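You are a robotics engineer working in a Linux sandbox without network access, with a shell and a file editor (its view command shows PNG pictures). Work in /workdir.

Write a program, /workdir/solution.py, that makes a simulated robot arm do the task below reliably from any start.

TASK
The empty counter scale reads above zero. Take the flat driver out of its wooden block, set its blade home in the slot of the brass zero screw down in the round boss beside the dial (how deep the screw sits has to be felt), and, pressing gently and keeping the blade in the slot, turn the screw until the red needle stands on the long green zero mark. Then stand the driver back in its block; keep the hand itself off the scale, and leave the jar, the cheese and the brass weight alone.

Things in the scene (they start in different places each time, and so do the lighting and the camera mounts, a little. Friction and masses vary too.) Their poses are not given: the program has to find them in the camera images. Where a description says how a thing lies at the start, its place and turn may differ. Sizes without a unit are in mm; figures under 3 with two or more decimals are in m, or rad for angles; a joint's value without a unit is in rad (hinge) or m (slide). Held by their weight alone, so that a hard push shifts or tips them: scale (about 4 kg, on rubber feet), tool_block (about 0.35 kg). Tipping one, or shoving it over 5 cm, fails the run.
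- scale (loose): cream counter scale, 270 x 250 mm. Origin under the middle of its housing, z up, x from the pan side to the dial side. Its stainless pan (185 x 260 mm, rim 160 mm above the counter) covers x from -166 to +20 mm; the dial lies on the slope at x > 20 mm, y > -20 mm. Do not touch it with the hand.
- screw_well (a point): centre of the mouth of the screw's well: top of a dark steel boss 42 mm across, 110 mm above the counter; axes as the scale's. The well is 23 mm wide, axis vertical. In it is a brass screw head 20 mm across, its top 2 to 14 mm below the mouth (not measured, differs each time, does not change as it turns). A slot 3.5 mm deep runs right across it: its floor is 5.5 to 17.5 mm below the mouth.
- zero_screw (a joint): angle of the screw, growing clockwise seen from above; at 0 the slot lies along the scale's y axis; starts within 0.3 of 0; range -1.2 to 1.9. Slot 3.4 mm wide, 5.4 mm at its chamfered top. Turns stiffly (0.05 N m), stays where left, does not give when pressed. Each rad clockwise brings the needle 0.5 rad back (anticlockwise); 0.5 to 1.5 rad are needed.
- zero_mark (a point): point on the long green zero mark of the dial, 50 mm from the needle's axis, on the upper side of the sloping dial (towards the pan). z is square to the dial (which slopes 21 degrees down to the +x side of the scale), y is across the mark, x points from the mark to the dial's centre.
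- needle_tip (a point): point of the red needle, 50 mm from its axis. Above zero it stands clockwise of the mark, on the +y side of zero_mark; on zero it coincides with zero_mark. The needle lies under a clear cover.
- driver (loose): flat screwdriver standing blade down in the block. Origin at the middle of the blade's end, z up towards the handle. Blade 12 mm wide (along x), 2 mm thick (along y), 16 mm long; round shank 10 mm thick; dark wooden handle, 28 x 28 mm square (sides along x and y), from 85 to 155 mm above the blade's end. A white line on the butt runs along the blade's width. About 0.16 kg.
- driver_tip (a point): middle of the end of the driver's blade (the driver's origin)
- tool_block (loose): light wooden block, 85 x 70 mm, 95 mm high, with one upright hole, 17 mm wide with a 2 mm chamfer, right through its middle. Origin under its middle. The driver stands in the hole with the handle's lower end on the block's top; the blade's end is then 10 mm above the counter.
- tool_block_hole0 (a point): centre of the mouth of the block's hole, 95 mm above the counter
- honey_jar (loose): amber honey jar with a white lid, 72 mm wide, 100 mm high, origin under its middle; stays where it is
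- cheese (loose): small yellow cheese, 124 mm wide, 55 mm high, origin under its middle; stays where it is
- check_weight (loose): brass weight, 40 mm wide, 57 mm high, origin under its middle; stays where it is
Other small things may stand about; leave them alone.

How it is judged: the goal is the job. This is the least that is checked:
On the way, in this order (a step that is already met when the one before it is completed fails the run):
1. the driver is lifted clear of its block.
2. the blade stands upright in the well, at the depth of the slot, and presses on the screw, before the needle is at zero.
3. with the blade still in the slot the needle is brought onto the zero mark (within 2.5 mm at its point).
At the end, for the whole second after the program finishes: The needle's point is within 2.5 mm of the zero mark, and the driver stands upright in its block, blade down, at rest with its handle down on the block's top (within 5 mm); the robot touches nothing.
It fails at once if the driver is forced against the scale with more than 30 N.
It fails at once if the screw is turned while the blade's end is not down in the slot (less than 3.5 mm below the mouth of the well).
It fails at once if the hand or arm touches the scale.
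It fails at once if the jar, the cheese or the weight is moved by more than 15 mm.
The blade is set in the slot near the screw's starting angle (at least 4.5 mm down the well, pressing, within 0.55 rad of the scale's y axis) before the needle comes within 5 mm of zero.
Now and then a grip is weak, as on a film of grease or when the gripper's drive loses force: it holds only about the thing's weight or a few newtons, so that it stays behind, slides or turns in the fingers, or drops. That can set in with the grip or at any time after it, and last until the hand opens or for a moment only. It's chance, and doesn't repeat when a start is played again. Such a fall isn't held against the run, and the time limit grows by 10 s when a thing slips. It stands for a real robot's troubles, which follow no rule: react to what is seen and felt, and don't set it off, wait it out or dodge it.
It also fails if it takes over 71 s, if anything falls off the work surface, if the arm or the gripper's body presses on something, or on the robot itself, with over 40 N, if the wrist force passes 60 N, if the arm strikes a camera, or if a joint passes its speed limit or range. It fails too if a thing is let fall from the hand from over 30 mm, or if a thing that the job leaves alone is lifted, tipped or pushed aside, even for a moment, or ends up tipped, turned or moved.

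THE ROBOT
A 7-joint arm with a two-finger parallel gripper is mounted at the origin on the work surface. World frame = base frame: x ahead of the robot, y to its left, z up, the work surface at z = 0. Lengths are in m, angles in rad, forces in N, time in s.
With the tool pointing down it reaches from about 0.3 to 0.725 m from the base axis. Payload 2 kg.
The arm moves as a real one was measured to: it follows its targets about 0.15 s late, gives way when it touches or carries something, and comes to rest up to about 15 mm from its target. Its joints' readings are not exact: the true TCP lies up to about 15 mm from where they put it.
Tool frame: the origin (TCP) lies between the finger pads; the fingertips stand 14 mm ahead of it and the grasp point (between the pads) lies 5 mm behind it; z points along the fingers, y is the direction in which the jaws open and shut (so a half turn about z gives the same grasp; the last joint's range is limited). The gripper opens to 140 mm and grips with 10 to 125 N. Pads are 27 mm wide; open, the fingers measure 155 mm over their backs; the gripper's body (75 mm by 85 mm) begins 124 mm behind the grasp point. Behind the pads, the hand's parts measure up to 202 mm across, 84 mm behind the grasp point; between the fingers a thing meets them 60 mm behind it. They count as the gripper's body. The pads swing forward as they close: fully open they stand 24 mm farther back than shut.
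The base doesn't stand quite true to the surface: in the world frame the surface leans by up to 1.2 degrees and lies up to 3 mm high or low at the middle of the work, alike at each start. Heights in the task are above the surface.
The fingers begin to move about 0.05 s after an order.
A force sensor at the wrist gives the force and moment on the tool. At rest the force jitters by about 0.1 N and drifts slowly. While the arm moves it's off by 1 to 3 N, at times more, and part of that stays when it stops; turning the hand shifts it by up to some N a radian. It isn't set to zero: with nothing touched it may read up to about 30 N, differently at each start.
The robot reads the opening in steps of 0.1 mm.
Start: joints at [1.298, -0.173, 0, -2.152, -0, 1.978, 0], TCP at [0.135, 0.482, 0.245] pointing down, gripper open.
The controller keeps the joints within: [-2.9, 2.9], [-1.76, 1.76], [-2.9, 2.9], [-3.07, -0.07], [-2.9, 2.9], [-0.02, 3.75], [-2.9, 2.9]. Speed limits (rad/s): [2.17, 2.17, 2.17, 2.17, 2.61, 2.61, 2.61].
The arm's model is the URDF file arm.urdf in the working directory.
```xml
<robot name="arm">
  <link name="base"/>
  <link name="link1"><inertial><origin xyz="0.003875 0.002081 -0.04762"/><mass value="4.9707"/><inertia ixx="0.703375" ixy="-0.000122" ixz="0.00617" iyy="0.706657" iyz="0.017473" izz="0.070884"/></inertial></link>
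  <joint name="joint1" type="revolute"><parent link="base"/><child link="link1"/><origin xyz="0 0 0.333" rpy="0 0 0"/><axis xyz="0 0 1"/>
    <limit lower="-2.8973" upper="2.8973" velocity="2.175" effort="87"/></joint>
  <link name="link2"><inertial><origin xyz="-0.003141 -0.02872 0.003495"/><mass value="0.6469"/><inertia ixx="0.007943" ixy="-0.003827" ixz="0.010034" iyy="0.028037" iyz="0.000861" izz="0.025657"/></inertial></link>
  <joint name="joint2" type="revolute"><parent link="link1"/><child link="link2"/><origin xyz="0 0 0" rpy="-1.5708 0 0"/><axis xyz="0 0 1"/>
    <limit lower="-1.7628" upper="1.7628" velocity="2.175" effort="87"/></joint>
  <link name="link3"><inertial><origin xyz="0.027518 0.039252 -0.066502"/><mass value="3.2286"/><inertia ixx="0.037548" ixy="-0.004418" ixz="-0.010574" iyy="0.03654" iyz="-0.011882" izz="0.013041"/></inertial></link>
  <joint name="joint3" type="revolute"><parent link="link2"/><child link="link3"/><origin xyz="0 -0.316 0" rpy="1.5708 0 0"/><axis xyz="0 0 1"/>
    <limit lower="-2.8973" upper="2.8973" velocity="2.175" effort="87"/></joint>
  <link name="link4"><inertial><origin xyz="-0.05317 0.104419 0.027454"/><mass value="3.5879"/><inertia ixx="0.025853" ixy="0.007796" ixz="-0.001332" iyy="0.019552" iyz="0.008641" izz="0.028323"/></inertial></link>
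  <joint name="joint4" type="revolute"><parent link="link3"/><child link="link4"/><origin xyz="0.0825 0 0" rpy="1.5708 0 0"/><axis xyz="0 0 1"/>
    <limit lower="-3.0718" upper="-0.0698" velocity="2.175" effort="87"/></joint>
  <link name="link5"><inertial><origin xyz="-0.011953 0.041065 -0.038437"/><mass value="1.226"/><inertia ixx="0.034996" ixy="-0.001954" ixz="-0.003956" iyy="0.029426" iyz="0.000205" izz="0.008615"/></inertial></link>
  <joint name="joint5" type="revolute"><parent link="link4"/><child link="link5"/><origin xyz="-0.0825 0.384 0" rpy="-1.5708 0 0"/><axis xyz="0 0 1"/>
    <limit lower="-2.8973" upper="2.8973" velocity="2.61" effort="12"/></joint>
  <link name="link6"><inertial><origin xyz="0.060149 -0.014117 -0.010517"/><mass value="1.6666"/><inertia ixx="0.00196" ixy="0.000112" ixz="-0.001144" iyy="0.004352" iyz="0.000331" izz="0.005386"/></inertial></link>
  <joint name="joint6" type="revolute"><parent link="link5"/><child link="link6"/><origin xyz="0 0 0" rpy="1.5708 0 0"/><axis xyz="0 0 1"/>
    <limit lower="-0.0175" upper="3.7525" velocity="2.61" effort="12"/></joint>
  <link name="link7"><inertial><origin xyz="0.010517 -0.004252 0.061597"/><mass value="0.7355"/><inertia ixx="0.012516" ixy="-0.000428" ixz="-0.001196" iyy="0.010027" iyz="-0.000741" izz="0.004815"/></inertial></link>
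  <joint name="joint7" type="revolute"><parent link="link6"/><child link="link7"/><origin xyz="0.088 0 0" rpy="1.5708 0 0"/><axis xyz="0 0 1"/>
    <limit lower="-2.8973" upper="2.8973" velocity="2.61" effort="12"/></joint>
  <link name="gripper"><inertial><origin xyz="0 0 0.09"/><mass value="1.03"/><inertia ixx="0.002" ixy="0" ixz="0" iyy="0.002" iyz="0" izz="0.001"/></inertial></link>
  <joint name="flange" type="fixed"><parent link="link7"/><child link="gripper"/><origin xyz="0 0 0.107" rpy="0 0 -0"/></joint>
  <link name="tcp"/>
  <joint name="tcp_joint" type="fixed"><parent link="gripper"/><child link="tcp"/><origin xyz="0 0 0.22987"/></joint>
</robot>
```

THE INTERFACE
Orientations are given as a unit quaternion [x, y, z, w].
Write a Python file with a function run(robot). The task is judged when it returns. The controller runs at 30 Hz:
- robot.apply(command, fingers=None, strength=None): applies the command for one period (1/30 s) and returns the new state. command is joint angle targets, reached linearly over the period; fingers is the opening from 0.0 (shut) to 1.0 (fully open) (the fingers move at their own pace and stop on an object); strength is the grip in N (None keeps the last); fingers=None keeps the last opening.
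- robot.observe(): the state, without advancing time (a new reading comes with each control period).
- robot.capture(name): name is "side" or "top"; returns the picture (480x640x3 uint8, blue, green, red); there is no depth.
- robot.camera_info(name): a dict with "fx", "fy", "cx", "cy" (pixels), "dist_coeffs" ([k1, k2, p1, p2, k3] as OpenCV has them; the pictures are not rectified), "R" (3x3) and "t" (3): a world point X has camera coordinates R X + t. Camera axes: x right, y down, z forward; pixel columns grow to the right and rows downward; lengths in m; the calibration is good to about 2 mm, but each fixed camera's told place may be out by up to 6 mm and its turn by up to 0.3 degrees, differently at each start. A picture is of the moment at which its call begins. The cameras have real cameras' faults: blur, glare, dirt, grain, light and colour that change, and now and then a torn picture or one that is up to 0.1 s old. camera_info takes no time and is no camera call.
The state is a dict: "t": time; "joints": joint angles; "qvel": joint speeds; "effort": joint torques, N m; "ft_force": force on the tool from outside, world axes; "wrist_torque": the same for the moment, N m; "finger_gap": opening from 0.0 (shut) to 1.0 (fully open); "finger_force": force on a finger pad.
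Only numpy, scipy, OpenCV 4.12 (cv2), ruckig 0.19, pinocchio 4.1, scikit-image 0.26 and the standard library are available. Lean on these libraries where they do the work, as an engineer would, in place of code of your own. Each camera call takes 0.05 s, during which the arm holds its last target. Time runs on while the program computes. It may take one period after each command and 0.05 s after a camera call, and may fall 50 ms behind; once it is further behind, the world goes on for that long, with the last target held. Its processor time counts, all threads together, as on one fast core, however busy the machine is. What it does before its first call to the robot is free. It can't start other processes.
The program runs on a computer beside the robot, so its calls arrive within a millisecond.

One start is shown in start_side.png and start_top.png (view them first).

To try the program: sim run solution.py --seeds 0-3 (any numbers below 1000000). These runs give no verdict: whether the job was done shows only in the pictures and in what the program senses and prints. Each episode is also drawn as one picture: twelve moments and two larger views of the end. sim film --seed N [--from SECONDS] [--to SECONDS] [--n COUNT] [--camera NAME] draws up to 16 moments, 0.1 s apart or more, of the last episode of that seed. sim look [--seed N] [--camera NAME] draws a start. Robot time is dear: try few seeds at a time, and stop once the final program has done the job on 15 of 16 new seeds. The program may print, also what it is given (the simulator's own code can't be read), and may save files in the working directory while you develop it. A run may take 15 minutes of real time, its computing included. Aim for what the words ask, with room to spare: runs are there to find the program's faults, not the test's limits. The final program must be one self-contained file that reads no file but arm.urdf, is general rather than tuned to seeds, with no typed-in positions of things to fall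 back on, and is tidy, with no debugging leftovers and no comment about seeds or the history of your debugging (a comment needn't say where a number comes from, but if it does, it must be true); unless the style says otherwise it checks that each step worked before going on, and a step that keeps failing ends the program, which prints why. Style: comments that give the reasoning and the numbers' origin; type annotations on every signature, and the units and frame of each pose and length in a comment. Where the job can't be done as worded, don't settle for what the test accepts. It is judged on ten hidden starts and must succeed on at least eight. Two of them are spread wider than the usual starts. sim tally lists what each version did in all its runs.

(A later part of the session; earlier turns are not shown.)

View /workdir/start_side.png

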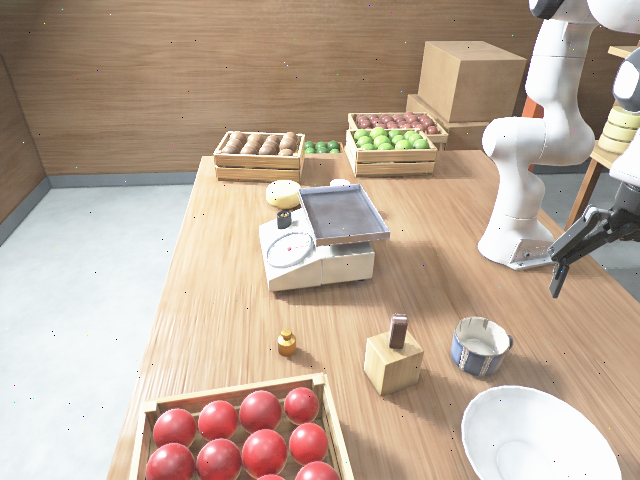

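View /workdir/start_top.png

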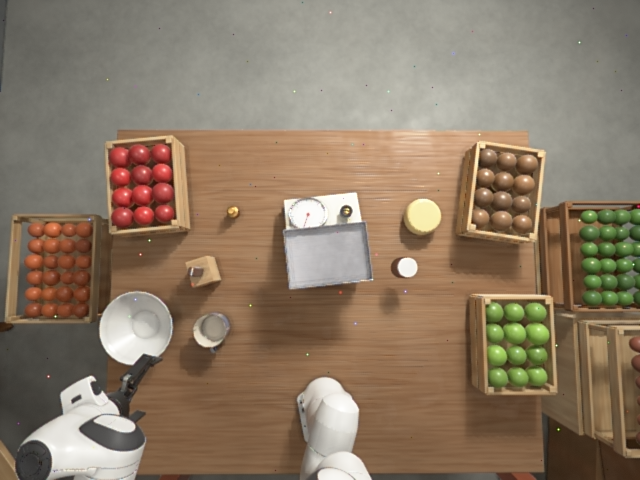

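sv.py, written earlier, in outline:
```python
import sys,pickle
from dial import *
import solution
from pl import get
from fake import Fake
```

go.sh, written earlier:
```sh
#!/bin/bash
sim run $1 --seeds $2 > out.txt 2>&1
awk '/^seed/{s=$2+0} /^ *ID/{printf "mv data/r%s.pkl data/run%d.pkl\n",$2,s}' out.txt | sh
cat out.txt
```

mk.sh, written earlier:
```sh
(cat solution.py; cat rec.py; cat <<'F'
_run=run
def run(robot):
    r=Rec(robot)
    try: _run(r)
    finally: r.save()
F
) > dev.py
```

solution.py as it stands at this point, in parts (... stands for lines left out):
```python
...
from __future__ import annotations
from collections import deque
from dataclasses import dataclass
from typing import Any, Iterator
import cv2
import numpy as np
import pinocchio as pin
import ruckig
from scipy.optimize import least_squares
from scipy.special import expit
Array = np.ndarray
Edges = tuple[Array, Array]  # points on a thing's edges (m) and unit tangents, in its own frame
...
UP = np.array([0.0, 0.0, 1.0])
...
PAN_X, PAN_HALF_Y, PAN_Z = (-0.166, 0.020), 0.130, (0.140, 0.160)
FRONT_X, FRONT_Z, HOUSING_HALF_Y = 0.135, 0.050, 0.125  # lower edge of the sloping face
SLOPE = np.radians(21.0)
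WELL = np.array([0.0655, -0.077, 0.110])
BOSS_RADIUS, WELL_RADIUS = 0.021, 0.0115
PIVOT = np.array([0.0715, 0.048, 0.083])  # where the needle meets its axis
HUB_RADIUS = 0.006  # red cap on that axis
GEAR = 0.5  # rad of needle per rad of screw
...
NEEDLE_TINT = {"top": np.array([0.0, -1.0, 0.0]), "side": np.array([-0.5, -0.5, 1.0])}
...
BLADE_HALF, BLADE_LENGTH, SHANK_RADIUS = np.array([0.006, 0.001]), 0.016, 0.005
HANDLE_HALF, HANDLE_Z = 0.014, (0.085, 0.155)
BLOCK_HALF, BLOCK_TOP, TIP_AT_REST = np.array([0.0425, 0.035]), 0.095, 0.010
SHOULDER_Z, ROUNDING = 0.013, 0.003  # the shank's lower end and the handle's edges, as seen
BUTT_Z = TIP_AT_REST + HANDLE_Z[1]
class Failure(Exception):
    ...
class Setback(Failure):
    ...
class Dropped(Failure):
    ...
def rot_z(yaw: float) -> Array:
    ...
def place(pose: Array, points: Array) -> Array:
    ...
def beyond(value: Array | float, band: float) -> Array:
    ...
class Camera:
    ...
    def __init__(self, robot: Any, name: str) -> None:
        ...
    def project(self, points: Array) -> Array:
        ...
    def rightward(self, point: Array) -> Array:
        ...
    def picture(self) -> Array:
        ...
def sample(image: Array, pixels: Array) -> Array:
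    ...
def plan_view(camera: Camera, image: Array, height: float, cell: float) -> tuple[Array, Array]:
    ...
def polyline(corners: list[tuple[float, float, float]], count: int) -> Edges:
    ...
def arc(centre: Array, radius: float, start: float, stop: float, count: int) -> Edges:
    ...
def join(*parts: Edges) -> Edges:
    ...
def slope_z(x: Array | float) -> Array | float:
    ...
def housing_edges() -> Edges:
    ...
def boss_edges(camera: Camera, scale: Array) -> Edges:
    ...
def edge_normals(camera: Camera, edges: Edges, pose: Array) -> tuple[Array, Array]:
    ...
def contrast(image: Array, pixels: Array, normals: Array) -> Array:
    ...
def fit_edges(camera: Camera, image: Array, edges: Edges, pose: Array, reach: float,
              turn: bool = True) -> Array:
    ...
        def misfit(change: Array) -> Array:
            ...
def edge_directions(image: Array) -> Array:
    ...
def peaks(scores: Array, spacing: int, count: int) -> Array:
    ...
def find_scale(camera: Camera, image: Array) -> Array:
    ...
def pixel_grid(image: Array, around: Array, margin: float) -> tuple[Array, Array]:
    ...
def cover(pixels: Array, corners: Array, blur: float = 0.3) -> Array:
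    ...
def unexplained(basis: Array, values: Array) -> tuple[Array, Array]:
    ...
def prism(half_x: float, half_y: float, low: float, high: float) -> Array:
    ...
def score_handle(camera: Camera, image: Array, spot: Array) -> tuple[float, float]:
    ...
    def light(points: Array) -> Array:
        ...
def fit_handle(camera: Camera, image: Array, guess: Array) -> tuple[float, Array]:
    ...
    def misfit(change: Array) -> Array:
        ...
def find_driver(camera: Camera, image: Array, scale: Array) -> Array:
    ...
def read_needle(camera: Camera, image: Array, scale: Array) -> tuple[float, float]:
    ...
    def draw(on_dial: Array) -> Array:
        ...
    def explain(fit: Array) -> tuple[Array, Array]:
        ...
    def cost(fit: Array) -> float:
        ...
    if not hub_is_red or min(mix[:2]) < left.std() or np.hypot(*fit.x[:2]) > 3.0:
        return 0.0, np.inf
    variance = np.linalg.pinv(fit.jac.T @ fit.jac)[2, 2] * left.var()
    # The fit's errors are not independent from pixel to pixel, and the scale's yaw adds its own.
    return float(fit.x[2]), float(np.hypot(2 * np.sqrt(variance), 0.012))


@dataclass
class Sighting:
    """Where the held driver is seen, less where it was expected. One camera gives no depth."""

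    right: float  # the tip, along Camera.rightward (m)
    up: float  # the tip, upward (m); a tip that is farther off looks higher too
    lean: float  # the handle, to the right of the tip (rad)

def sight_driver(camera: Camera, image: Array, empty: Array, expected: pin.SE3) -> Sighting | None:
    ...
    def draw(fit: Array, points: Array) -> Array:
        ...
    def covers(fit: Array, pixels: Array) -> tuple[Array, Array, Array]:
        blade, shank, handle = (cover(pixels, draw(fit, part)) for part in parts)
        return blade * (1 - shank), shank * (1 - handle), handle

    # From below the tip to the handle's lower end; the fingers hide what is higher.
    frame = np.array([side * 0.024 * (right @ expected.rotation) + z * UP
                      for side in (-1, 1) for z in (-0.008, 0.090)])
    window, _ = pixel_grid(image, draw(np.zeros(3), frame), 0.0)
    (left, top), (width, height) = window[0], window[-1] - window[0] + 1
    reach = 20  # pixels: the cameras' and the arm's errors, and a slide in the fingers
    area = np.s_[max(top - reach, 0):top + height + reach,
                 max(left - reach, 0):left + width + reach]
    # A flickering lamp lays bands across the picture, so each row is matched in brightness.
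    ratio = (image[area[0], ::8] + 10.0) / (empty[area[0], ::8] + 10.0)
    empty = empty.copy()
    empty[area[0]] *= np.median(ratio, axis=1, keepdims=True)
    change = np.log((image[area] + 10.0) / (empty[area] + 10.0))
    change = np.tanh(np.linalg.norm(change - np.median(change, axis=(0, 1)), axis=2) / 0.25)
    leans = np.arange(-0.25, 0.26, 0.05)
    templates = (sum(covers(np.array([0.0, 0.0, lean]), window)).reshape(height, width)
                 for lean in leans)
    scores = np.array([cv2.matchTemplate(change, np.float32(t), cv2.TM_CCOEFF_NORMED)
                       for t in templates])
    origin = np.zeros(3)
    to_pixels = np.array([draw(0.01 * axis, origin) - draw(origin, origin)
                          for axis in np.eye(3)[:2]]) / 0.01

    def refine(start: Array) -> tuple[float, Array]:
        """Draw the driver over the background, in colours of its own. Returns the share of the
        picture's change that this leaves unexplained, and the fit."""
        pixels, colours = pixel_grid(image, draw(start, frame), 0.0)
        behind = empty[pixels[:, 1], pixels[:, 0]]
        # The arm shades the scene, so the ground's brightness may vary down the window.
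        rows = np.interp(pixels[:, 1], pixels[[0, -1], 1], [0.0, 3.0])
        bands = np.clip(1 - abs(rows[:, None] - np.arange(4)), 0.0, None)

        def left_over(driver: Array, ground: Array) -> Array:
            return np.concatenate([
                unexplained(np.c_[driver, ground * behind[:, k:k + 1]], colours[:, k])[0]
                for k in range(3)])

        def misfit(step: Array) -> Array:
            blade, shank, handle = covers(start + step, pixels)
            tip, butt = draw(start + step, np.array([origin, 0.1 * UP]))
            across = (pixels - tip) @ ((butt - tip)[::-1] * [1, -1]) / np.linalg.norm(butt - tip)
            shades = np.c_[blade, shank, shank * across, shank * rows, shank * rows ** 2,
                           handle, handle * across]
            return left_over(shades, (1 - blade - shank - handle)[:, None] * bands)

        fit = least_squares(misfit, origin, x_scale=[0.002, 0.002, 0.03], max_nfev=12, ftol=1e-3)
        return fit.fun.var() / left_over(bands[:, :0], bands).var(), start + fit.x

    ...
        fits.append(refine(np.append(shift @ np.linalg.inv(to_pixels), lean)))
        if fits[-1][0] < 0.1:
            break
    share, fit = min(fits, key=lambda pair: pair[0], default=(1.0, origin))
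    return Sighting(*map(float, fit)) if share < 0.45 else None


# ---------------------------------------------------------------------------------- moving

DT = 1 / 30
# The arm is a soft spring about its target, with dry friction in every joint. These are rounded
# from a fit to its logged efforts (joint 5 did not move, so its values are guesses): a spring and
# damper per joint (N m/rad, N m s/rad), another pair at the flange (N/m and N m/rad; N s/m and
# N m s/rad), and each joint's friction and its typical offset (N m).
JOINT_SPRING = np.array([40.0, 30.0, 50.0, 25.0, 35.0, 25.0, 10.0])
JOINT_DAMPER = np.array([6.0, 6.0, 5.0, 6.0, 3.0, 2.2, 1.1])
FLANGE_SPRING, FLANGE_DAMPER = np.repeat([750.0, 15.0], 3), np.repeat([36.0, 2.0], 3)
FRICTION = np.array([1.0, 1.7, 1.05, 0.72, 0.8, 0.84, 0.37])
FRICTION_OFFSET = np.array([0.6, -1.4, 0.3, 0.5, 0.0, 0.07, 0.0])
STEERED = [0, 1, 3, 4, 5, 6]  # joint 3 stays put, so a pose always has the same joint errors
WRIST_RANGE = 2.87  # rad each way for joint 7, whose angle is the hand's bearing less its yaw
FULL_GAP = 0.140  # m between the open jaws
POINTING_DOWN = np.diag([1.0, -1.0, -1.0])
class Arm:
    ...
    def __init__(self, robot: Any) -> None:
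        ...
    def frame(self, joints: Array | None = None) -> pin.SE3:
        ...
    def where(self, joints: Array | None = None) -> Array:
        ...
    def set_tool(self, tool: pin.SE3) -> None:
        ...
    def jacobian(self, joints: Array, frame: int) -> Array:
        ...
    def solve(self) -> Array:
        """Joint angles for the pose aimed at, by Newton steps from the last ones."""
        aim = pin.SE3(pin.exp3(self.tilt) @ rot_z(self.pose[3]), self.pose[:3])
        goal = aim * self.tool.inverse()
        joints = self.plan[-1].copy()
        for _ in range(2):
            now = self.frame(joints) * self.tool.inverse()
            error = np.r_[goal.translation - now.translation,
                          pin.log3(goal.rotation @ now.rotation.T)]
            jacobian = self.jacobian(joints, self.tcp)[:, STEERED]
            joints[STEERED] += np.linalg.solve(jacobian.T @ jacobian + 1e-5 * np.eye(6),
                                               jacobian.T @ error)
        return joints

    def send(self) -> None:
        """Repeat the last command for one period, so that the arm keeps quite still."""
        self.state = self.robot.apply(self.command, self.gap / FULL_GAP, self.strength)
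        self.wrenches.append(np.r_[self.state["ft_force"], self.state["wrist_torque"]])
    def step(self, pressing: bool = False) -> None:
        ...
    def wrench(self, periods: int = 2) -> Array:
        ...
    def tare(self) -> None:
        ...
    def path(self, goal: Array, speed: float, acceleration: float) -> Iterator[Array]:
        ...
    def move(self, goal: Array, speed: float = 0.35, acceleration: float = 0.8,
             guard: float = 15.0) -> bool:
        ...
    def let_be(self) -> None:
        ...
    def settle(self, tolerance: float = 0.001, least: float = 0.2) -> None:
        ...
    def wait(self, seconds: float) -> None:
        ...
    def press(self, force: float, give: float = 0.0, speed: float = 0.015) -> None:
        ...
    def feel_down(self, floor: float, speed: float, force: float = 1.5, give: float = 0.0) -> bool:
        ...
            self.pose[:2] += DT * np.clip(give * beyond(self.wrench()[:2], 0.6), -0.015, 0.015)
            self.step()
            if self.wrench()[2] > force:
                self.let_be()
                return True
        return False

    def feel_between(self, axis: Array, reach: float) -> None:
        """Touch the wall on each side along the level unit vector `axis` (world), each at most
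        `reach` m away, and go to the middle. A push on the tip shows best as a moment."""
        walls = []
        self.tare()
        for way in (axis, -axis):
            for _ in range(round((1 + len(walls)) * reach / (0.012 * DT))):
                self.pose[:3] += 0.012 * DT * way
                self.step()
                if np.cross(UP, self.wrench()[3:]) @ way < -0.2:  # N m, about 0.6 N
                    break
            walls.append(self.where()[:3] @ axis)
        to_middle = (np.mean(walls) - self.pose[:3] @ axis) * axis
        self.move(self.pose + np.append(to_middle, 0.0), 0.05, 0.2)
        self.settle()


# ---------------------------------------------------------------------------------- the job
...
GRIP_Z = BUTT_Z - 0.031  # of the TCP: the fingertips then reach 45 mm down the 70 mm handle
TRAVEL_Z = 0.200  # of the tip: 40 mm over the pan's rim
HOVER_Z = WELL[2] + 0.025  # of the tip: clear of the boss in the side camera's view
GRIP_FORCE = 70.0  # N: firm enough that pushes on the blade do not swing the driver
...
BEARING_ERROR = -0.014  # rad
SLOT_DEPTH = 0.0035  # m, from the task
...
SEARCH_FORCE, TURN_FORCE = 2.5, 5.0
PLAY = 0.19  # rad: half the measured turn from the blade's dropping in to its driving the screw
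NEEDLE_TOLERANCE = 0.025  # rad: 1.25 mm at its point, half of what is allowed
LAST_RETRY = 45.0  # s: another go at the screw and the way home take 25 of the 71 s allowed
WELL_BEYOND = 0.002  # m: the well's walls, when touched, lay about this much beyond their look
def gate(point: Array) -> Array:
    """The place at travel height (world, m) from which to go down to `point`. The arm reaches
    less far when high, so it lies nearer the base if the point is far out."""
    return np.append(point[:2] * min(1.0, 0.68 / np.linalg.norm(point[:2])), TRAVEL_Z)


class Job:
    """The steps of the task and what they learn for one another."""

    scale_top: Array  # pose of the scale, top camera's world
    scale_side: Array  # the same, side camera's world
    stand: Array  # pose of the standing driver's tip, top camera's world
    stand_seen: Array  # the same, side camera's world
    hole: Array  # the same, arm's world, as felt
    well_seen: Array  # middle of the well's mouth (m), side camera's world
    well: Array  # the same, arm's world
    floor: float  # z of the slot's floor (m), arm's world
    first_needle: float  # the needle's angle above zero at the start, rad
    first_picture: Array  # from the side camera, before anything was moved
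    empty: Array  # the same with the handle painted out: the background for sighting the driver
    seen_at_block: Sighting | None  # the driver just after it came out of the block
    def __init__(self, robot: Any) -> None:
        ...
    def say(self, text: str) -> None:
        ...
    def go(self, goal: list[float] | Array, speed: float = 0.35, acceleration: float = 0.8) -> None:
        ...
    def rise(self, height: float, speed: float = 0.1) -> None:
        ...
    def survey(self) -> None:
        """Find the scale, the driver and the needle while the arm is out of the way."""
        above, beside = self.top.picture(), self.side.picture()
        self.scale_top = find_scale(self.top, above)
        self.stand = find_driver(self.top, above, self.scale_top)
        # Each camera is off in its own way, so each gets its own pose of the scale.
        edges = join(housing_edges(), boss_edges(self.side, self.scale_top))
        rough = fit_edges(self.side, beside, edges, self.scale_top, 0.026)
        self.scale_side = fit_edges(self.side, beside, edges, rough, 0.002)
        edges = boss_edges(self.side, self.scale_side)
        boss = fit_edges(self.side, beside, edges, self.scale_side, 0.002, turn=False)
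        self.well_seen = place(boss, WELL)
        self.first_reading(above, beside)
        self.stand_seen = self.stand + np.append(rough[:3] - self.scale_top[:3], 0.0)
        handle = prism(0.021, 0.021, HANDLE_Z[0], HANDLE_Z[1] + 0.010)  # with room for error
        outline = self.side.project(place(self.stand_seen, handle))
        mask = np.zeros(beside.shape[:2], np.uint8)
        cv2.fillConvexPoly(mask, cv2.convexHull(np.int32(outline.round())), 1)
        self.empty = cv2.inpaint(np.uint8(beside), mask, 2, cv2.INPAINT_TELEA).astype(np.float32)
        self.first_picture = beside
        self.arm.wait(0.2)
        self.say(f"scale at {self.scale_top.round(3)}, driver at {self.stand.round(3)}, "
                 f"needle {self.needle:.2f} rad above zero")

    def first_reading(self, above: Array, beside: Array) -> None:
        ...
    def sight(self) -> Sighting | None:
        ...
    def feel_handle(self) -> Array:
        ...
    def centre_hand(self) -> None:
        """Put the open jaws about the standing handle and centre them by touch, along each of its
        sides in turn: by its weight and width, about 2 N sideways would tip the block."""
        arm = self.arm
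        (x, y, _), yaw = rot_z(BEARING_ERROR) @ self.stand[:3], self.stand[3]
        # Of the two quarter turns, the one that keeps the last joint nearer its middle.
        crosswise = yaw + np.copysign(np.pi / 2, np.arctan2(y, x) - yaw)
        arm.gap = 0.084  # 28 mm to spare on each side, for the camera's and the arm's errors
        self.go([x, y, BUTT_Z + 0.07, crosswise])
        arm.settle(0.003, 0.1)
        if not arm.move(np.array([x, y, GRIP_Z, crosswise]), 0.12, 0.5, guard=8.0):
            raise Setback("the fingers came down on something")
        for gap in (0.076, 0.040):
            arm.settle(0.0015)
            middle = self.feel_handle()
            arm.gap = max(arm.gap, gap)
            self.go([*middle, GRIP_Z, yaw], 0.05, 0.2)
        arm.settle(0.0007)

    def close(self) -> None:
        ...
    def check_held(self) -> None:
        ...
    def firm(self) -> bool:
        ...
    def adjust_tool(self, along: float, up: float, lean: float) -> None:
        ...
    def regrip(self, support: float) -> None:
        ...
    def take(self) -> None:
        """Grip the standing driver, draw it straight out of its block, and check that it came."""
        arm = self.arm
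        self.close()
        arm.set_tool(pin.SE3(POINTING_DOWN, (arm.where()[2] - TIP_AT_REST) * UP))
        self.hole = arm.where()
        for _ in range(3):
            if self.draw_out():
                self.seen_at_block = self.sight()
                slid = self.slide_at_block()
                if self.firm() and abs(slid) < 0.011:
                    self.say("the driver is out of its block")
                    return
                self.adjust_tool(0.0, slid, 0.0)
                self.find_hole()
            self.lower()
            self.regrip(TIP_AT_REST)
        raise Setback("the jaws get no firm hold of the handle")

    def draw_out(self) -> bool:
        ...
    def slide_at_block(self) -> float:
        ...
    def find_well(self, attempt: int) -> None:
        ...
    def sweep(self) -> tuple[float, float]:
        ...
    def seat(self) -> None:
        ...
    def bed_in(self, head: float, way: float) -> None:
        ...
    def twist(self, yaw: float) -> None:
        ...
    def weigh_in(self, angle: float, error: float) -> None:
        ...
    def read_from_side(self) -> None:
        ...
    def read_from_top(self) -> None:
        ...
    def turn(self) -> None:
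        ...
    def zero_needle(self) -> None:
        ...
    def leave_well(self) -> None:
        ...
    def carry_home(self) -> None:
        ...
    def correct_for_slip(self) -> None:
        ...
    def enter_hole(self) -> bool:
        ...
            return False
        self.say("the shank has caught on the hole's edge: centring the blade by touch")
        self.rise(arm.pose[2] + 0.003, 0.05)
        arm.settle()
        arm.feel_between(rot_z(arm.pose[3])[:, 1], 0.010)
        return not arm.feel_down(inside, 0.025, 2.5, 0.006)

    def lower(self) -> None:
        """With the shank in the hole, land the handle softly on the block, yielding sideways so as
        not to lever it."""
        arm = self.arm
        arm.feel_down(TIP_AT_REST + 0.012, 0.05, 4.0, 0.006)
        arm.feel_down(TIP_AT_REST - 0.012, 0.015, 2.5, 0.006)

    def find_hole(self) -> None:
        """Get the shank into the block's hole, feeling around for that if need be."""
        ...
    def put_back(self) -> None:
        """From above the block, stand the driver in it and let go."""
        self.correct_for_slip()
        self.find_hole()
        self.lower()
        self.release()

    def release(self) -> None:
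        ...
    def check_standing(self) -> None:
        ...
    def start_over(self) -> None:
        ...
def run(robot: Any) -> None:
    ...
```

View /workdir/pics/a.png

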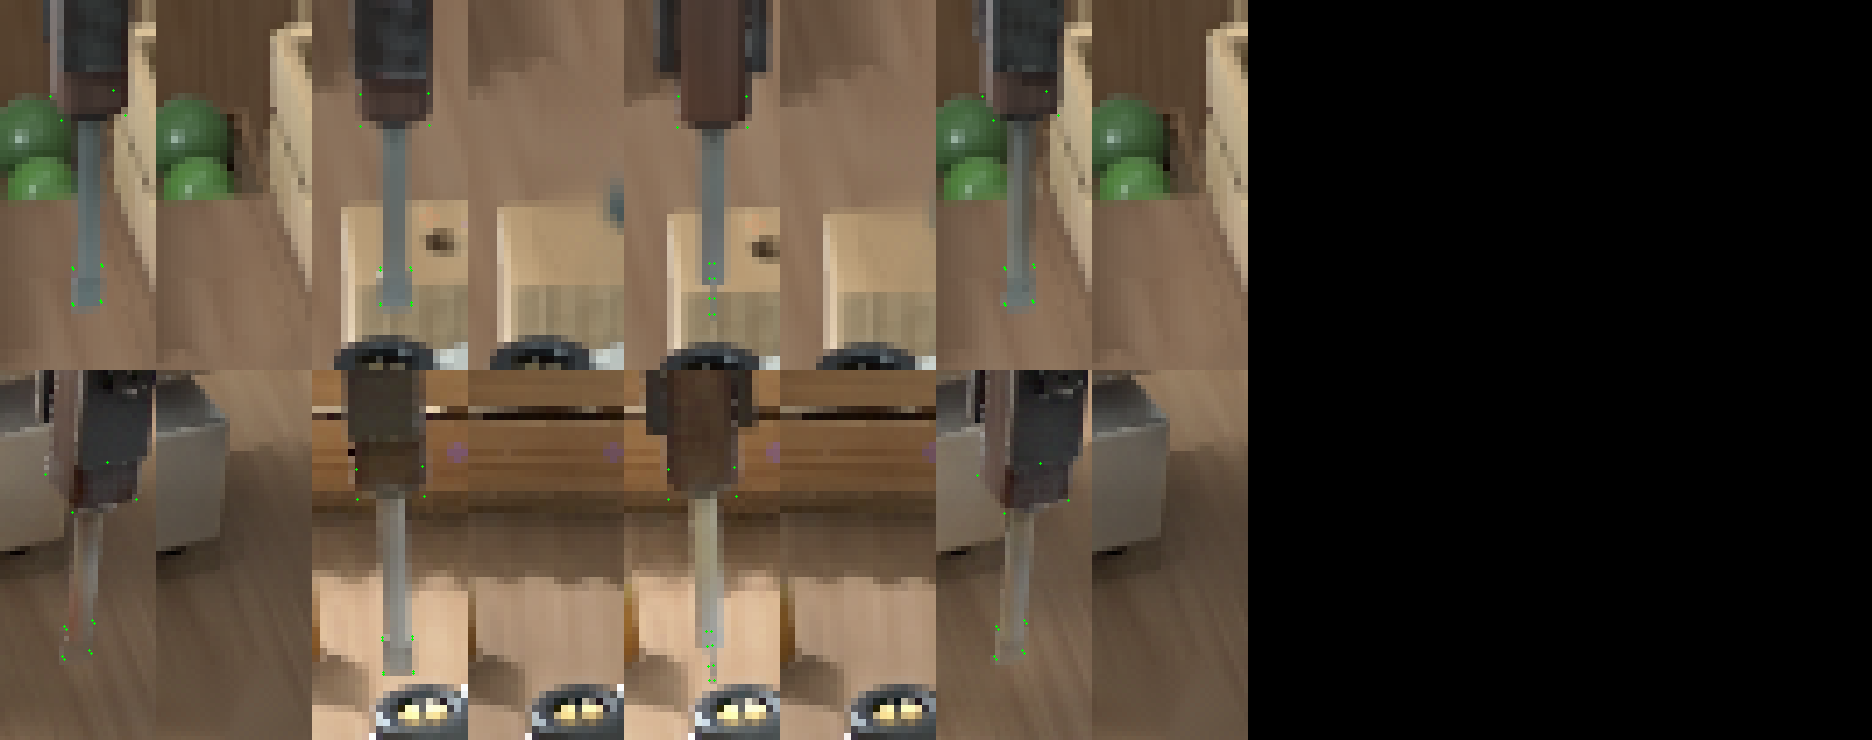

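```bash
cd /workdir && cat > mkb.py <<'E'
import pickle,sys,glob
from sv import *
B=[]
for n in [3,5,13,14,15,16,19,100,101,102,103,104,105,106,107,2012,2015]:
    side,O=sights(n)
    for k,(im,em,ex) in enumerate(O):
        s=sight_driver(side,im,em,ex)
        print(n,k,s and np.round([s.right*1e3,s.up*1e3,s.lean],3))
        if s: B.append((n,k,dict(R=side.rotation,t=side.shift,fx=side.focal[0],fy=side.focal[1],cx=side.centre[0],cy=side.centre[1],dist_coeffs=side.distortion),im.astype('u1'),em.astype('u1'),ex.homogeneous,np.array([s.right,s.up,s.lean])))
pickle.dump(B[:30],open('data/B0.pkl','wb'));pickle.dump(B[30:60],open('data/B1.pkl','wb'));pickle.dump(B[60:],open('data/B2.pkl','wb'))
E
cat > bench.py <<'E'
import pickle,sys,time,importlib,numpy as np,pinocchio as pin,cv2
M=importlib.import_module(sys.argv[1]);UP=M.UP
B=sum((pickle.load(open('data/B%d.pkl'%i,'rb')) for i in range(3)),[])
class R:
    def __init__(s,i):s.i=i
    def camera_info(s,c):return s.i
rng=np.random.default_rng(0);T=[];tot={}
for n,k,info,im,em,ex,tr in B:
    cam=M.Camera(R(info),'side');ex=pin.SE3(ex);right=cam.rightward(ex.translation);away=np.cross(UP,right)
    true=pin.SE3(pin.exp3(tr[2]*away)@ex.rotation,ex.translation+tr[0]*right+tr[1]*UP)
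    res=[]
    for t in range(16):
        slip=t>=12
        lean=rng.uniform(-.22,.22) if slip else rng.normal(0,.012)
        d=np.array([rng.uniform(-.012,.012)-lean*.12,rng.uniform(-.02,.008),lean])
        e=pin.SE3(pin.exp3(-d[2]*away)@true.rotation,true.translation-d[0]*right-d[1]*UP)
        a=np.clip(im*rng.uniform(.85,1.15)*rng.uniform(.95,1.05,3)+rng.normal(0,2,im.shape),0,255).astype('f4');b=np.clip(em+rng.normal(0,1.5,im.shape),0,255).astype('f4')
        t0=time.time();s=M.sight_driver(cam,a,b,e);T.append(time.time()-t0)
        if s is None: r='N'
        else:
            er=np.array([s.right,s.up,s.lean])-d;r='.' if abs(er[0])<.002 and abs(er[1])<.004 and abs(er[2])<.03 else 'X'
            if r=='X' and len(sys.argv)>2:print('   ',n,k,t,np.round(er*[1e3,1e3,1],2),getattr(M,'DBG',''))
        res.append(r);tot[slip,r]=tot.get((slip,r),0)+1
    if set(res)!={'.'}:print(n,k,''.join(res))
print(tot,np.mean(T),np.max(T))
E
export OMP_NUM_THREADS=1; python mkb.py | awk '{printf "%s | ",$0} NR%4==0{print ""}'; python bench.py solution v
```

```text
3 0 [-7.644  0.945 -0.01 ] | 3 1 [ 0.464 -2.249 -0.026] | 3 2 [-2.805 -3.23  -0.   ] | 3 3 [-11.22    1.617   0.022] | 
5 0 [ 5.339e+00 -8.395e+00  3.000e-03] | 5 1 [ -3.848 -10.311   0.02 ] | 5 2 [ -2.886 -10.768   0.011] | 5 3 [ 7.454 -8.82  -0.024] | 
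13 0 [-3.083 -2.652  0.008] | 13 1 [ 5.270e-01 -6.631e+00 -3.000e-03] | 13 2 [-1.068e+00 -7.438e+00  1.000e-03] | 13 3 [-4.87  -2.612  0.   ] | 
14 0 [ 2.291e+00 -1.104e+01  2.000e-03] | 14 1 [ -6.512 -10.171   0.017] | 14 2 [-7.546 -9.746  0.018] | 14 3 [ 7.910e-01 -1.129e+01  7.000e-03] | 
15 0 [ 8.843 -8.959 -0.016] | 15 1 [-3.6300e-01 -1.1283e+01 -5.0000e-03] | 15 2 [ -0.74  -11.285  -0.   ] | 15 3 [ 8.127e+00 -8.964e+00 -8.000e-03] | 
16 0 [ -8.9   -12.093   0.05 ] | 16 1 [-3.8200e-01 -1.1591e+01 -7.0000e-03] | 16 2 [-3.5510e+00 -1.0526e+01  1.0000e-03] | 16 3 [-11.991 -10.994   0.047] | 
19 0 [ 7.415 -7.249 -0.015] | 19 1 [ -5.397 -19.128   0.024] | 19 2 [-9.6960e+00 -1.5204e+01  9.0000e-03] | 19 3 [ 2.2720e+00 -2.0169e+01 -1.9000e-02] | 
100 0 [  3.699 -11.125  -0.031] | 100 1 [-4.8730e+00 -1.1205e+01 -3.0000e-03] | 100 2 [-7.1590e+00 -1.0031e+01 -4.0000e-03] | 100 3 [  2.529 -12.161  -0.036] | 
101 0 [-7.318 -1.411 -0.013] | 101 1 [-3.441 -2.483 -0.009] | 101 2 [-4.464e+00 -2.541e+00  2.000e-03] | 101 3 [-7.765e+00 -1.615e+00 -7.000e-03] | 
102 0 [-9.273  4.95  -0.028] | 102 1 [-3.188  1.453 -0.018] | 102 2 [-5.881  1.868  0.01 ] | 102 3 [-1.2196e+01  4.8420e+00  5.0000e-03] | 
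103 0 [  8.973 -10.327  -0.011] | 103 1 [ -1.083 -11.657   0.016] | 103 2 [-9.7300e-01 -1.0525e+01 -6.0000e-03] | 103 3 [  9.265 -11.01   -0.04 ] | 
104 0 [15.448 -5.956 -0.019] | 104 1 [ 8.469 -9.156 -0.013] | 104 2 [ 6.45  -8.988 -0.014] | 104 3 [14.927 -6.746 -0.029] | 
105 0 [-2.255e+00 -1.591e+00 -1.000e-03] | 105 1 [ 1.962 -3.585 -0.013] | 105 2 [ 1.323e+00 -3.857e+00  2.000e-03] | 105 3 [-2.608 -1.504  0.01 ] | 
106 0 [ 1.1931e+01 -1.1367e+01 -1.0000e-02] | 106 1 [ -2.038 -10.833   0.022] | 106 2 [-2.445 -8.173  0.016] | 106 3 [ 1.1048e+01 -1.1037e+01 -1.1000e-02] | 
107 0 [-5.015 -0.928 -0.025] | 107 1 [ 2.455 -5.569 -0.013] | 107 2 [-2.096 -4.335 -0.   ] | 107 3 [-9.102e+00 -2.233e+00  9.000e-03] | 
2012 0 [-0.524 -9.419 -0.011] | 2012 1 [ 3.1180e+00 -1.2131e+01 -1.0000e-02] | 2012 2 [ 6.3000e-02 -1.0311e+01 -2.0000e-03] | 2012 3 [-3.125e+00 -9.536e+00 -6.000e-03] | 
2015 0 [ 5.9490e+00 -1.2897e+01 -1.2000e-02] | 2015 1 [-6.850e+00 -1.724e+01  1.000e-02] | 2015 2 [-9.776e+00 -1.674e+01  9.000e-03] | 2015 3 [ 3.2950e+00 -1.4206e+01 -1.3000e-02] | 
    16 0 0 [ 0.96  1.07 -0.06] 
    16 0 3 [-14.98  24.6    0.12] 
    16 0 4 [-12.01  25.12   0.08] 
    16 0 5 [-8.79 23.49  0.06] 
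    16 0 12 [ 0.68  1.16 -0.05] 
    16 0 13 [ 0.76  1.06 -0.05] 
    16 0 14 [ 0.91  1.06 -0.06] 
    16 0 15 [ 0.65  0.86 -0.04] 
16 0 X..XXX......XXXX
    16 3 14 [63.24 19.32 -0.72] 
16 3 ..............X.
    19 0 6 [-3.500e-01 -3.989e+01  2.000e-02] 
19 0 ......X.........
    102 0 3 [-2.14 -0.07  0.02] 
    102 0 11 [-2.2   0.03  0.02] 
102 0 ...X.......X....
    104 2 6 [ -0.83 -17.71   0.02] 
    104 2 10 [ -0.86 -17.83   0.02] 
    104 2 12 [ -0.72 -17.97   0.02] 
104 2 ......X...X.X...
    2012 1 1 [ 64.08 -40.03  -0.38] 
    2012 1 9 [ 61.62 -40.5   -0.33] 
2012 1 .X.......X......
    2012 2 0 [ 64.55 -42.74  -0.34] 
    2012 2 1 [ 65.08 -42.54  -0.35] 
    2012 2 2 [ 64.19 -41.58  -0.34] 
    2012 2 3 [ 64.1  -41.77  -0.34] 
    2012 2 5 [ 64.13 -41.12  -0.34] 
    2012 2 6 [ 65.83 -42.49  -0.36] 
    2012 2 12 [ 75.21 -46.16  -0.5 ] 
    2012 2 13 [ 58.4  -45.22  -0.22] 
    2012 2 14 [ 74.4  -46.25  -0.49] 
    2012 2 15 [ 64.38 -42.37  -0.34] 
2012 2 XXXX.XX.....XXXX
    2015 0 2 [29.23 28.56 -0.29] 
    2015 0 3 [35.36 37.29 -0.36] 
    2015 0 5 [33.66 20.71 -0.33] 
    2015 0 6 [32.48 21.66 -0.32] 
    2015 0 7 [29.84 25.71 -0.29] 
    2015 0 8 [31.13 26.67 -0.31] 
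    2015 0 9 [30.65 24.55 -0.3 ] 
    2015 0 10 [36.06 20.82 -0.36] 
    2015 0 11 [31.87 26.81 -0.31] 
    2015 0 14 [47.11 21.97 -0.5 ] 
2015 0 ..XX.XXXXXXX..X.
    2015 3 0 [32.74 23.1  -0.32] 
    2015 3 1 [31.76 22.12 -0.31] 
    2015 3 4 [31.88 21.72 -0.31] 
    2015 3 5 [31.53 22.25 -0.31] 
    2015 3 7 [25.01 25.87 -0.24] 
    2015 3 13 [34.52 21.85 -0.34] 
2015 3 XX..XX.X.....X..
{(False, '.'): 785, (True, '.'): 260, (False, 'X'): 31, (True, 'X'): 12} 0.1492827606990057 0.43873000144958496
```

```bash
cd /workdir && cp solution.py v11.py && cp solution.py w.py && python - <<'E'
s=open('w.py').read()
a=s.index('    leans = np.arange(-0.25, 0.26, 0.05)');b=s.index('    origin = np.zeros(3)\n    to_pixels')
s=s[:a]+'''    # A dark finger matches the outline as well as a shank that is the colour of the counter, so
    # the handle's end and the shank are matched apart, each blind to its contrast.
    leans, scores, split = np.arange(-0.25, 0.26, 0.05), [], height // 3
    for lean in leans:
        outline = np.float32(sum(covers(np.array([0.0, 0.0, lean]), window))).reshape(height, width)
        scores.append(
            cv2.matchTemplate(change[:split - height], outline[:split], cv2.TM_CCOEFF_NORMED)
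            + cv2.matchTemplate(change[split:], outline[split:], cv2.TM_CCOEFF_NORMED))
    scores = np.array(scores)
'''+s[b:]
a=s.index('        return fit.fun.var() / left_over');b=s.index('# ---------------------------------------------------------------------------------- moving')
s=s[:a]+'''        after, before = ((left.reshape(3, -1) ** 2).sum(0)
                         for left in (fit.fun, left_over(bands[:, :0], bands)))
        sh=[]
        for lo,hi in ((-0.006,0.035),(0.035,0.075)):
            w=cover(pixels,draw(start+fit.x,prism(0.008,0.008,lo,hi)))
            sh.append(w@after/(w@before+1e-9))
        return after.sum()/before.sum(), start + fit.x, sh

    fits = []
    for row, column in peaks(scores.max(0), 2, 5):
        shift = np.array([column + area[1].start - left, row + area[0].start - top])
        lean = leans[scores[:, row, column].argmax()]
        fits.append((*refine(np.append(shift @ np.linalg.inv(to_pixels), lean)),scores[:,row,column].max()))
    global DBG
    DBG=fits
    share, fit,*_ = min(fits, key=lambda pair: pair[0], default=(1.0, origin))
    return Sighting(*map(float, fit)) if share < 0.45 else None


'''+s[b:]
open('w.py','w').write(s)
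s=open('bench.py').read()
s=s.replace("        if s is None","        D.append((n,k,t,d,M.DBG))\n        if s is None").replace("T=[];","T=[];D=[];").replace(",getattr(M,'DBG','')","")+"pickle.dump(D,open('data/D.pkl','wb'))\n"
open('bench2.py','w').write(s)
E
export OMP_NUM_THREADS=1; python bench2.py w
cat > an.py <<'E'
import pickle,numpy as np
D=pickle.load(open('data/D.pkl','rb'));G=[];X=[];rank=[]
for n,k,t,d,F in D:
    r=None
    for i,(sh,f,p,sc) in enumerate(F):
        er=f-d;ok=abs(er[0])<.003 and abs(er[1])<.004 and abs(er[2])<.07
        if ok and r is None:r=i;G.append([sh,*p,sc])
        elif not ok and (abs(er[0])>.006 or abs(er[1])>.008):X.append([sh,*p,sc,n,k,*er*[1e3,1e3,1]])
    rank.append(-1 if r is None else r)
    if r is None: print('miss',n,k,t,d.round(3))
np.set_printoptions(precision=2,suppress=True,linewidth=150)
print(np.bincount(np.array(rank)+1));G=np.array(G);X=np.array(X)
print(np.percentile(G,[1,50,90,99,100],axis=0));print(np.percentile(X[:,:4],[0,1,10,50,99],axis=0))
print(X[np.argsort(X[:,:3].mean(1))[:30]])
E
python an.py
```

```text
15 1 XX.XXXX...XX.XXX
16 0 X..XXX......XXXX
16 3 .............X..
19 0 ..X.X...........
102 0 ...X.......X....
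105 1 ............X...
2012 1 XX.XXX..XXX.....
2012 2 XXXX.XX...X.X.XX
2015 0 .X...XXX.XXX..X.
2015 3 .............X..
{(False, '.'): 778, (True, '.'): 258, (False, 'X'): 38, (True, 'X'): 14} 0.34006184164215536 0.838780403137207
[   0 1088]
[[0.04 0.04 0.04 1.27]
 [0.14 0.14 0.09 1.72]
 [0.27 0.35 0.23 1.83]
 [0.41 0.55 0.31 1.9 ]
 [0.44 0.66 0.34 1.92]]
[[ 0.1   0.06  0.04  0.01]
 [ 0.15  0.12  0.07  0.33]
 [ 0.36  0.4   0.21  0.71]
 [ 0.62  0.94  0.57  0.96]
 [ 3.85 21.28 17.53  1.41]]
[[  0.11   0.08   0.09   1.42 106.     1.     0.18   8.72  -0.  ]
 [  0.11   0.07   0.1    1.43 106.     1.     0.29  11.39  -0.  ]
 [  0.12   0.07   0.1    1.4  106.     1.     0.32  11.48  -0.  ]
 [  0.14   0.12   0.1    1.42 106.     1.     0.19  11.06  -0.  ]
 [  0.14   0.12   0.1    1.37 106.     1.     0.29  12.04  -0.  ]
 [  0.14   0.12   0.1    1.42 106.     1.     0.18  11.24  -0.  ]
 [  0.14   0.12   0.1    1.43 106.     1.     0.28  11.4   -0.  ]
 [  0.14   0.12   0.1    1.37 106.     1.     0.2   11.33  -0.  ]
 [  0.14   0.12   0.1    1.41 106.     1.     0.26  11.31  -0.  ]
 [  0.14   0.12   0.1    1.42 106.     1.     0.36  12.35  -0.  ]
 [  0.11   0.21   0.05   1.41  19.     2.    -0.11 -12.18  -0.01]
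 [  0.14   0.12   0.1    1.43 106.     1.     0.27  11.87  -0.  ]
 [  0.14   0.12   0.1    1.38 106.     1.     0.38  12.23  -0.  ]
 [  0.14   0.12   0.1    1.42 106.     1.     0.38  12.19  -0.  ]
 [  0.15   0.13   0.1    1.41 106.     1.     0.28  11.52  -0.  ]
 [  0.15   0.13   0.1    1.46 106.     1.     0.29  11.32  -0.  ]
 [  0.16   0.13   0.11   1.35 106.     1.     0.4   12.3   -0.  ]
 [  0.13   0.19   0.07   1.39 106.     1.    -0.52 -14.98   0.  ]
 [  0.14   0.19   0.07   1.4  106.     1.    -0.51 -14.12   0.  ]
 [  0.13   0.2    0.07   1.41 106.     1.    -0.48 -15.01   0.  ]
 [  0.13   0.22   0.05   1.4   19.     2.    -0.83 -12.21   0.01]
 [  0.13   0.2    0.07   1.36 106.     1.    -0.6  -14.12   0.  ]
 [  0.13   0.2    0.07   1.39 106.     1.    -0.51 -14.84   0.  ]
 [  0.13   0.2    0.07   1.4  106.     1.    -0.58 -14.71   0.  ]
 [  0.14   0.2    0.07   1.34 106.     1.    -0.6  -15.38   0.  ]
 [  0.13   0.2    0.07   1.34 106.     1.    -0.61 -15.43   0.  ]
 [  0.13   0.23   0.06   1.41  19.     2.    -1.23 -12.6    0.01]
 [  0.13   0.2    0.07   1.42 106.     1.    -0.51 -15.     0.  ]
 [  0.14   0.2    0.07   1.33 106.     1.    -0.62 -14.63   0.  ]
 [  0.13   0.21   0.07   1.42 106.     1.    -0.73 -16.32   0.  ]]
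```

```bash
cd /workdir && python - <<'E'
import pickle,numpy as np
D=pickle.load(open('data/D.pkl','rb'));M=[]
for n,k,t,d,F in D:
    o=[sc for sh,f,p,sc in F[1:] if abs(f-d)[0]>.006 or abs(f-d)[1]>.008]
    M.append((F[0][3]-max(o,default=0),n,k,F[0][3]))
M.sort();print(np.round(M[:12],2))
s=open('solution.py').read()
a=s.index('    leans = np.arange(-0.25, 0.26, 0.05)');b=s.index('# ---------------------------------------------------------------------------------- moving')
s=s[:a]+'''    # A dark finger would outvote a shank that is the colour of the counter, so the handle's end
    # and the shank are matched apart, each blind to its contrast.
    leans, split = np.arange(-0.25, 0.26, 0.05), height // 3

    def match(lean: float) -> Array:
        outline = np.float32(sum(covers(np.array([0.0, 0.0, lean]), window))).reshape(height, width)
        return (cv2.matchTemplate(change[:split - height], outline[:split], cv2.TM_CCOEFF_NORMED)
                + cv2.matchTemplate(change[split:], outline[split:], cv2.TM_CCOEFF_NORMED))

    scores = np.array([match(lean) for lean in leans])
    best, row, column = np.unravel_index(scores.argmax(), scores.shape)
    origin = np.zeros(3)
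    to_pixels = np.array([draw(0.01 * axis, origin) - draw(origin, origin)
                          for axis in np.eye(3)[:2]]) / 0.01
    shift = np.array([column + area[1].start - left, row + area[0].start - top])
    start = np.append(shift @ np.linalg.inv(to_pixels), leans[best])

    # Refine that by drawing the driver over the background, in colours of its own.
    pixels, colours = pixel_grid(image, draw(start, frame), 0.0)
    behind = empty[pixels[:, 1], pixels[:, 0]]
    # The arm shades the scene, so the ground's brightness may vary down the window.
    rows = np.interp(pixels[:, 1], pixels[[0, -1], 1], [0.0, 3.0])
    bands = np.clip(1 - abs(rows[:, None] - np.arange(4)), 0.0, None)

    def left_over(driver: Array, ground: Array) -> Array:
        return np.concatenate([
            unexplained(np.c_[driver, ground * behind[:, k:k + 1]], colours[:, k])[0]
            for k in range(3)])

    def misfit(step: Array) -> Array:
        blade, shank, handle = covers(start + step, pixels)
        tip, butt = draw(start + step, np.array([origin, 0.1 * UP]))
        across = (pixels - tip) @ ((butt - tip)[::-1] * [1, -1]) / np.linalg.norm(butt - tip)
        shades = np.c_[blade, shank, shank * across, shank * rows, shank * rows ** 2,
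                       handle, handle * across]
        return left_over(shades, (1 - blade - shank - handle)[:, None] * bands)

    fit = least_squares(misfit, origin, x_scale=[0.002, 0.002, 0.03], max_nfev=12, ftol=1e-3)
    share = fit.fun.var() / left_over(bands[:, :0], bands).var()  # of the change, unexplained
    # In test pictures the driver scored 1.27 or more and left at most 0.44 unexplained.
    return Sighting(*map(float, start + fit.x)) if scores.max() > 1.1 and share < 0.55 else None


'''+s[b:]
open('solution.py','w').write(s)
E
export OMP_NUM_THREADS=1; python bench.py solution v
```

```text
[[1.500e-01 5.000e+00 1.000e+00 1.600e+00]
 [1.600e-01 2.012e+03 1.000e+00 1.390e+00]
 [1.700e-01 5.000e+00 3.000e+00 1.630e+00]
 [1.900e-01 2.015e+03 2.000e+00 1.210e+00]
 [1.900e-01 2.015e+03 2.000e+00 1.280e+00]
 [1.900e-01 2.015e+03 2.000e+00 1.260e+00]
 [1.900e-01 5.000e+00 1.000e+00 1.640e+00]
 [2.000e-01 5.000e+00 1.000e+00 1.650e+00]
 [2.100e-01 5.000e+00 1.000e+00 1.550e+00]
 [2.100e-01 5.000e+00 1.000e+00 1.630e+00]
 [2.100e-01 5.000e+00 1.000e+00 1.680e+00]
 [2.200e-01 5.000e+00 1.000e+00 1.670e+00]]
    16 0 0 [ 0.96  1.07 -0.06] 
    16 0 4 [ 0.8   1.09 -0.05] 
    16 0 5 [ 0.88  1.07 -0.05] 
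    16 0 12 [ 0.68  1.16 -0.05] 
    16 0 13 [ 0.76  1.06 -0.05] 
    16 0 14 [ 0.91  1.06 -0.06] 
    16 0 15 [ 0.65  0.86 -0.04] 
16 0 X...XX......XXXX
    102 0 3 [-2.14 -0.07  0.02] 
    102 0 11 [-2.2   0.03  0.02] 
102 0 ...X.......X....
{(False, '.'): 811, (True, '.'): 268, (False, 'X'): 5, (True, 'X'): 4} 0.048151655889609284 0.14746308326721191
```

```bash
cd /workdir && python - <<'E'
s=open('solution.py').read()
def rep(a,b):
    global s
    assert s.count(a)==1,a
    s=s.replace(a,b)
rep('''    # In test pictures the driver scored 1.27 or more and left at most 0.44 unexplained.
    return Sighting(*map(float, start + fit.x)) if scores.max() > 1.1 and share < 0.55 else None''',
'''    # In test pictures the driver scored 1.2 or more and left at most 0.44 unexplained.
    return Sighting(*map(float, start + fit.x)) if scores.max() > 1.0 and share < 0.55 else None''')
rep('''    # A flickering lamp lays bands across the picture, so each row is matched in brightness.
    ratio = (image[area[0], ::8] + 10.0) / (empty[area[0], ::8] + 10.0)
    empty = empty.copy()
    empty[area[0]] *= np.median(ratio, axis=1, keepdims=True)
''','''    empty = relit(empty, image)
''')
rep('''@dataclass
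class Sighting:''','''def relit(image: Array, like: Array) -> Array:
    """`image` made as bright as `like`, row by row, since a flickering lamp lays bands on both."""
    return image * np.median((like[:, ::8] + 10.0) / (image[:, ::8] + 10.0), axis=1, keepdims=True)


@dataclass
class Sighting:''')
rep('''    empty: Array  # the same with the handle painted out: the background for sighting the driver
''','''    empty: Array  # the same without the handle: the background for sighting the driver
    painted: Array  # mask of where the handle stood in it
    as_gripped: pin.SE3  # the driver's frame in the TCP's, as it came out of the block
''')
rep('''        self.first_picture = beside
''','''        self.first_picture, self.painted = beside, mask > 0
''')
rep('''                    self.say("the driver is out of its block")
''','''                    self.say("the driver is out of its block")
                    self.as_gripped = arm.tool
                    # What the handle hid was guessed so far, and may lie behind the well.
                    self.empty[self.painted] = relit(self.side.picture(), self.empty)[self.painted]
''')
rep('''    def feel_between(self, axis: Array, reach: float) -> None:
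        """Touch the wall on each side along the level unit vector `axis` (world), each at most
        `reach` m away, and go to the middle. A push on the tip shows best as a moment."""
        walls = []
''','''    def feel_between(self, axis: Array, reach: float) -> bool:
        """Touch the wall on each side along the level unit vector `axis` (world), each at most
        `reach` m away, and go to the middle. True if both were felt. A push on the tip shows best
        as a moment."""
        walls, felt = [], 0
''')
rep('''about 0.6 N
                    break
''','''about 0.6 N
                    felt += 1
                    break
''')
rep('''0.05, 0.2)
        self.settle()

''','''0.05, 0.2)
        self.settle()
        return felt == 2

''')
rep('''    def lower(self) -> None:
        """With the shank in the hole, land the handle softly on the block, yielding sideways so as
        not to lever it."""
''','''    def lower(self) -> bool:
        """With the shank in the hole, land the handle softly on the block, yielding sideways so as
        not to lever it. True if it was felt to land at about the height from which it came."""
''')
rep('''        arm.feel_down(TIP_AT_REST - 0.012, 0.015, 2.5, 0.006)
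''','''        arm.feel_down(TIP_AT_REST - 0.018, 0.015, 2.5, 0.006)
        return abs(arm.pose[2] - TIP_AT_REST) < 0.005  # beside the block it would sink 10 mm more

    def walled_in(self) -> bool:
        """Whether the lowered shank has a wall on both sides, as it has in the hole."""
        arm = self.arm
        self.rise(arm.pose[2] + 0.003, 0.05)
        arm.settle()
        inside = arm.feel_between(rot_z(arm.pose[3])[:, 1], 0.009)
        arm.feel_down(arm.pose[2] - 0.006, 0.015, 2.5, 0.006)
        return inside
''')
rep('''        self.correct_for_slip()
        self.find_hole()
        self.lower()
        self.release()
''','''        for _ in range(2):
            self.correct_for_slip()
            self.find_hole()
            # A weak grip blurs the landing, but then the driver could not be lifted again anyway.
            if self.lower() or not self.firm() or self.walled_in():
                self.release()
                return
            self.say("the driver has gone down beside its block")
            self.rise(BLOCK_TOP + 0.02)
            self.arm.set_tool(self.as_gripped)
            self.carry_home()
        raise Failure("the driver cannot be stood in its block")
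''')
open('solution.py','w').write(s)
f=open('faults.txt').read()
a=f.index('_pb=Job.put_back');b=f.index('_rn=read')
f=f[:a]+'''_cs=Job.correct_for_slip
def cs(s):
    k=FAULT.get(s.arm.robot.id);_cs(s)
    if S['on']:return
    S['on']=1
    if k=='hole':s.adjust_tool(.065,0,0)
    if k=='shoulder':s.adjust_tool(0,-.009,0)
Job.correct_for_slip=cs
_w=Job.walled_in
def w(s):
    z=s.arm.pose[2];o=_w(s);s.say('walled %s z %.4f'%(o,z));return o
Job.walled_in=w
'''+f[b:]
open('faults2.txt','w').write(f)
E
python -m pyflakes solution.py; awk 'length>100' solution.py; sh mk.sh; cat dev.py faults2.txt > dev_f.py; export OMP_NUM_THREADS=1; ./go.sh dev_f.py 13,14
```

```text
seed 13: ran (56.52 s, 0.37 s of it while the program computed)
  peaks (forces smoothed over 0.04 s; joint_speed as a share of its limit): {'wrist_N': 3.65, 'joint_speed': 0.58}
  printed:
      0.9 s  scale at [ 0.649 -0.004  0.    -0.128], driver at [ 0.52  -0.273  0.01  -0.139], needle 0.25 rad above zero
          sight Sighting(right=-0.003158130025302494, up=-0.0028270786979488417, lean=0.009132188885663382)
     14.0 s  the driver is out of its block
          sight Sighting(right=0.0004145988828600026, up=-0.006827268892222658, lean=-0.0023742946699953204)
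          sight Sighting(right=-0.0005394580208695338, up=-0.007655106823936629, lean=-0.004565947563360587)
     26.9 s  the blade is in the slot, 12.3 mm down the well
     35.0 s  the needle stands +0.2 mm from the mark
          sight Sighting(right=-0.004199876131457859, up=-0.003002340673049376, lean=-0.0037846916423952136)
     45.0 s  walled False z -0.0012
     45.0 s  the driver has gone down beside its block
          sight Sighting(right=-0.0028628293102864154, up=-0.0031681257383001475, lean=-0.0019203210948873222)
     55.1 s  done
    ID 670354
seed 14: ran (46.21 s, 0.47 s of it while the program computed)
  peaks (forces smoothed over 0.04 s; joint_speed as a share of its limit): {'wrist_N': 4.21, 'joint_speed': 0.57}
  printed:
      0.8 s  scale at [0.547 0.058 0.    0.174], driver at [0.596 0.379 0.01  0.337], needle 0.56 rad above zero
          sight Sighting(right=0.0022477296401646777, up=-0.011030030853646396, lean=0.0030277748696313587)
     13.1 s  the driver is out of its block
          sight Sighting(right=-0.00657336829561666, up=-0.010135902606410594, lean=0.017572383285042188)
          sight Sighting(right=-0.007516602390042025, up=-0.009747791128252562, lean=0.01776753999665021)
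     25.0 s  the blade is in the slot, 15.4 mm down the well
     34.5 s  the needle stands +0.5 mm from the mark
          sight Sighting(right=0.0005165396271284101, up=-0.011149275538531856, lean=0.008760511314516132)
     42.8 s  walled True z 0.0009
     44.6 s  done
    ID 592591
seed 13 drawn, picture: /workdir/pics/film_80_13.png
seed 14 drawn, picture: /workdir/pics/film_80_14.png
2 run
```

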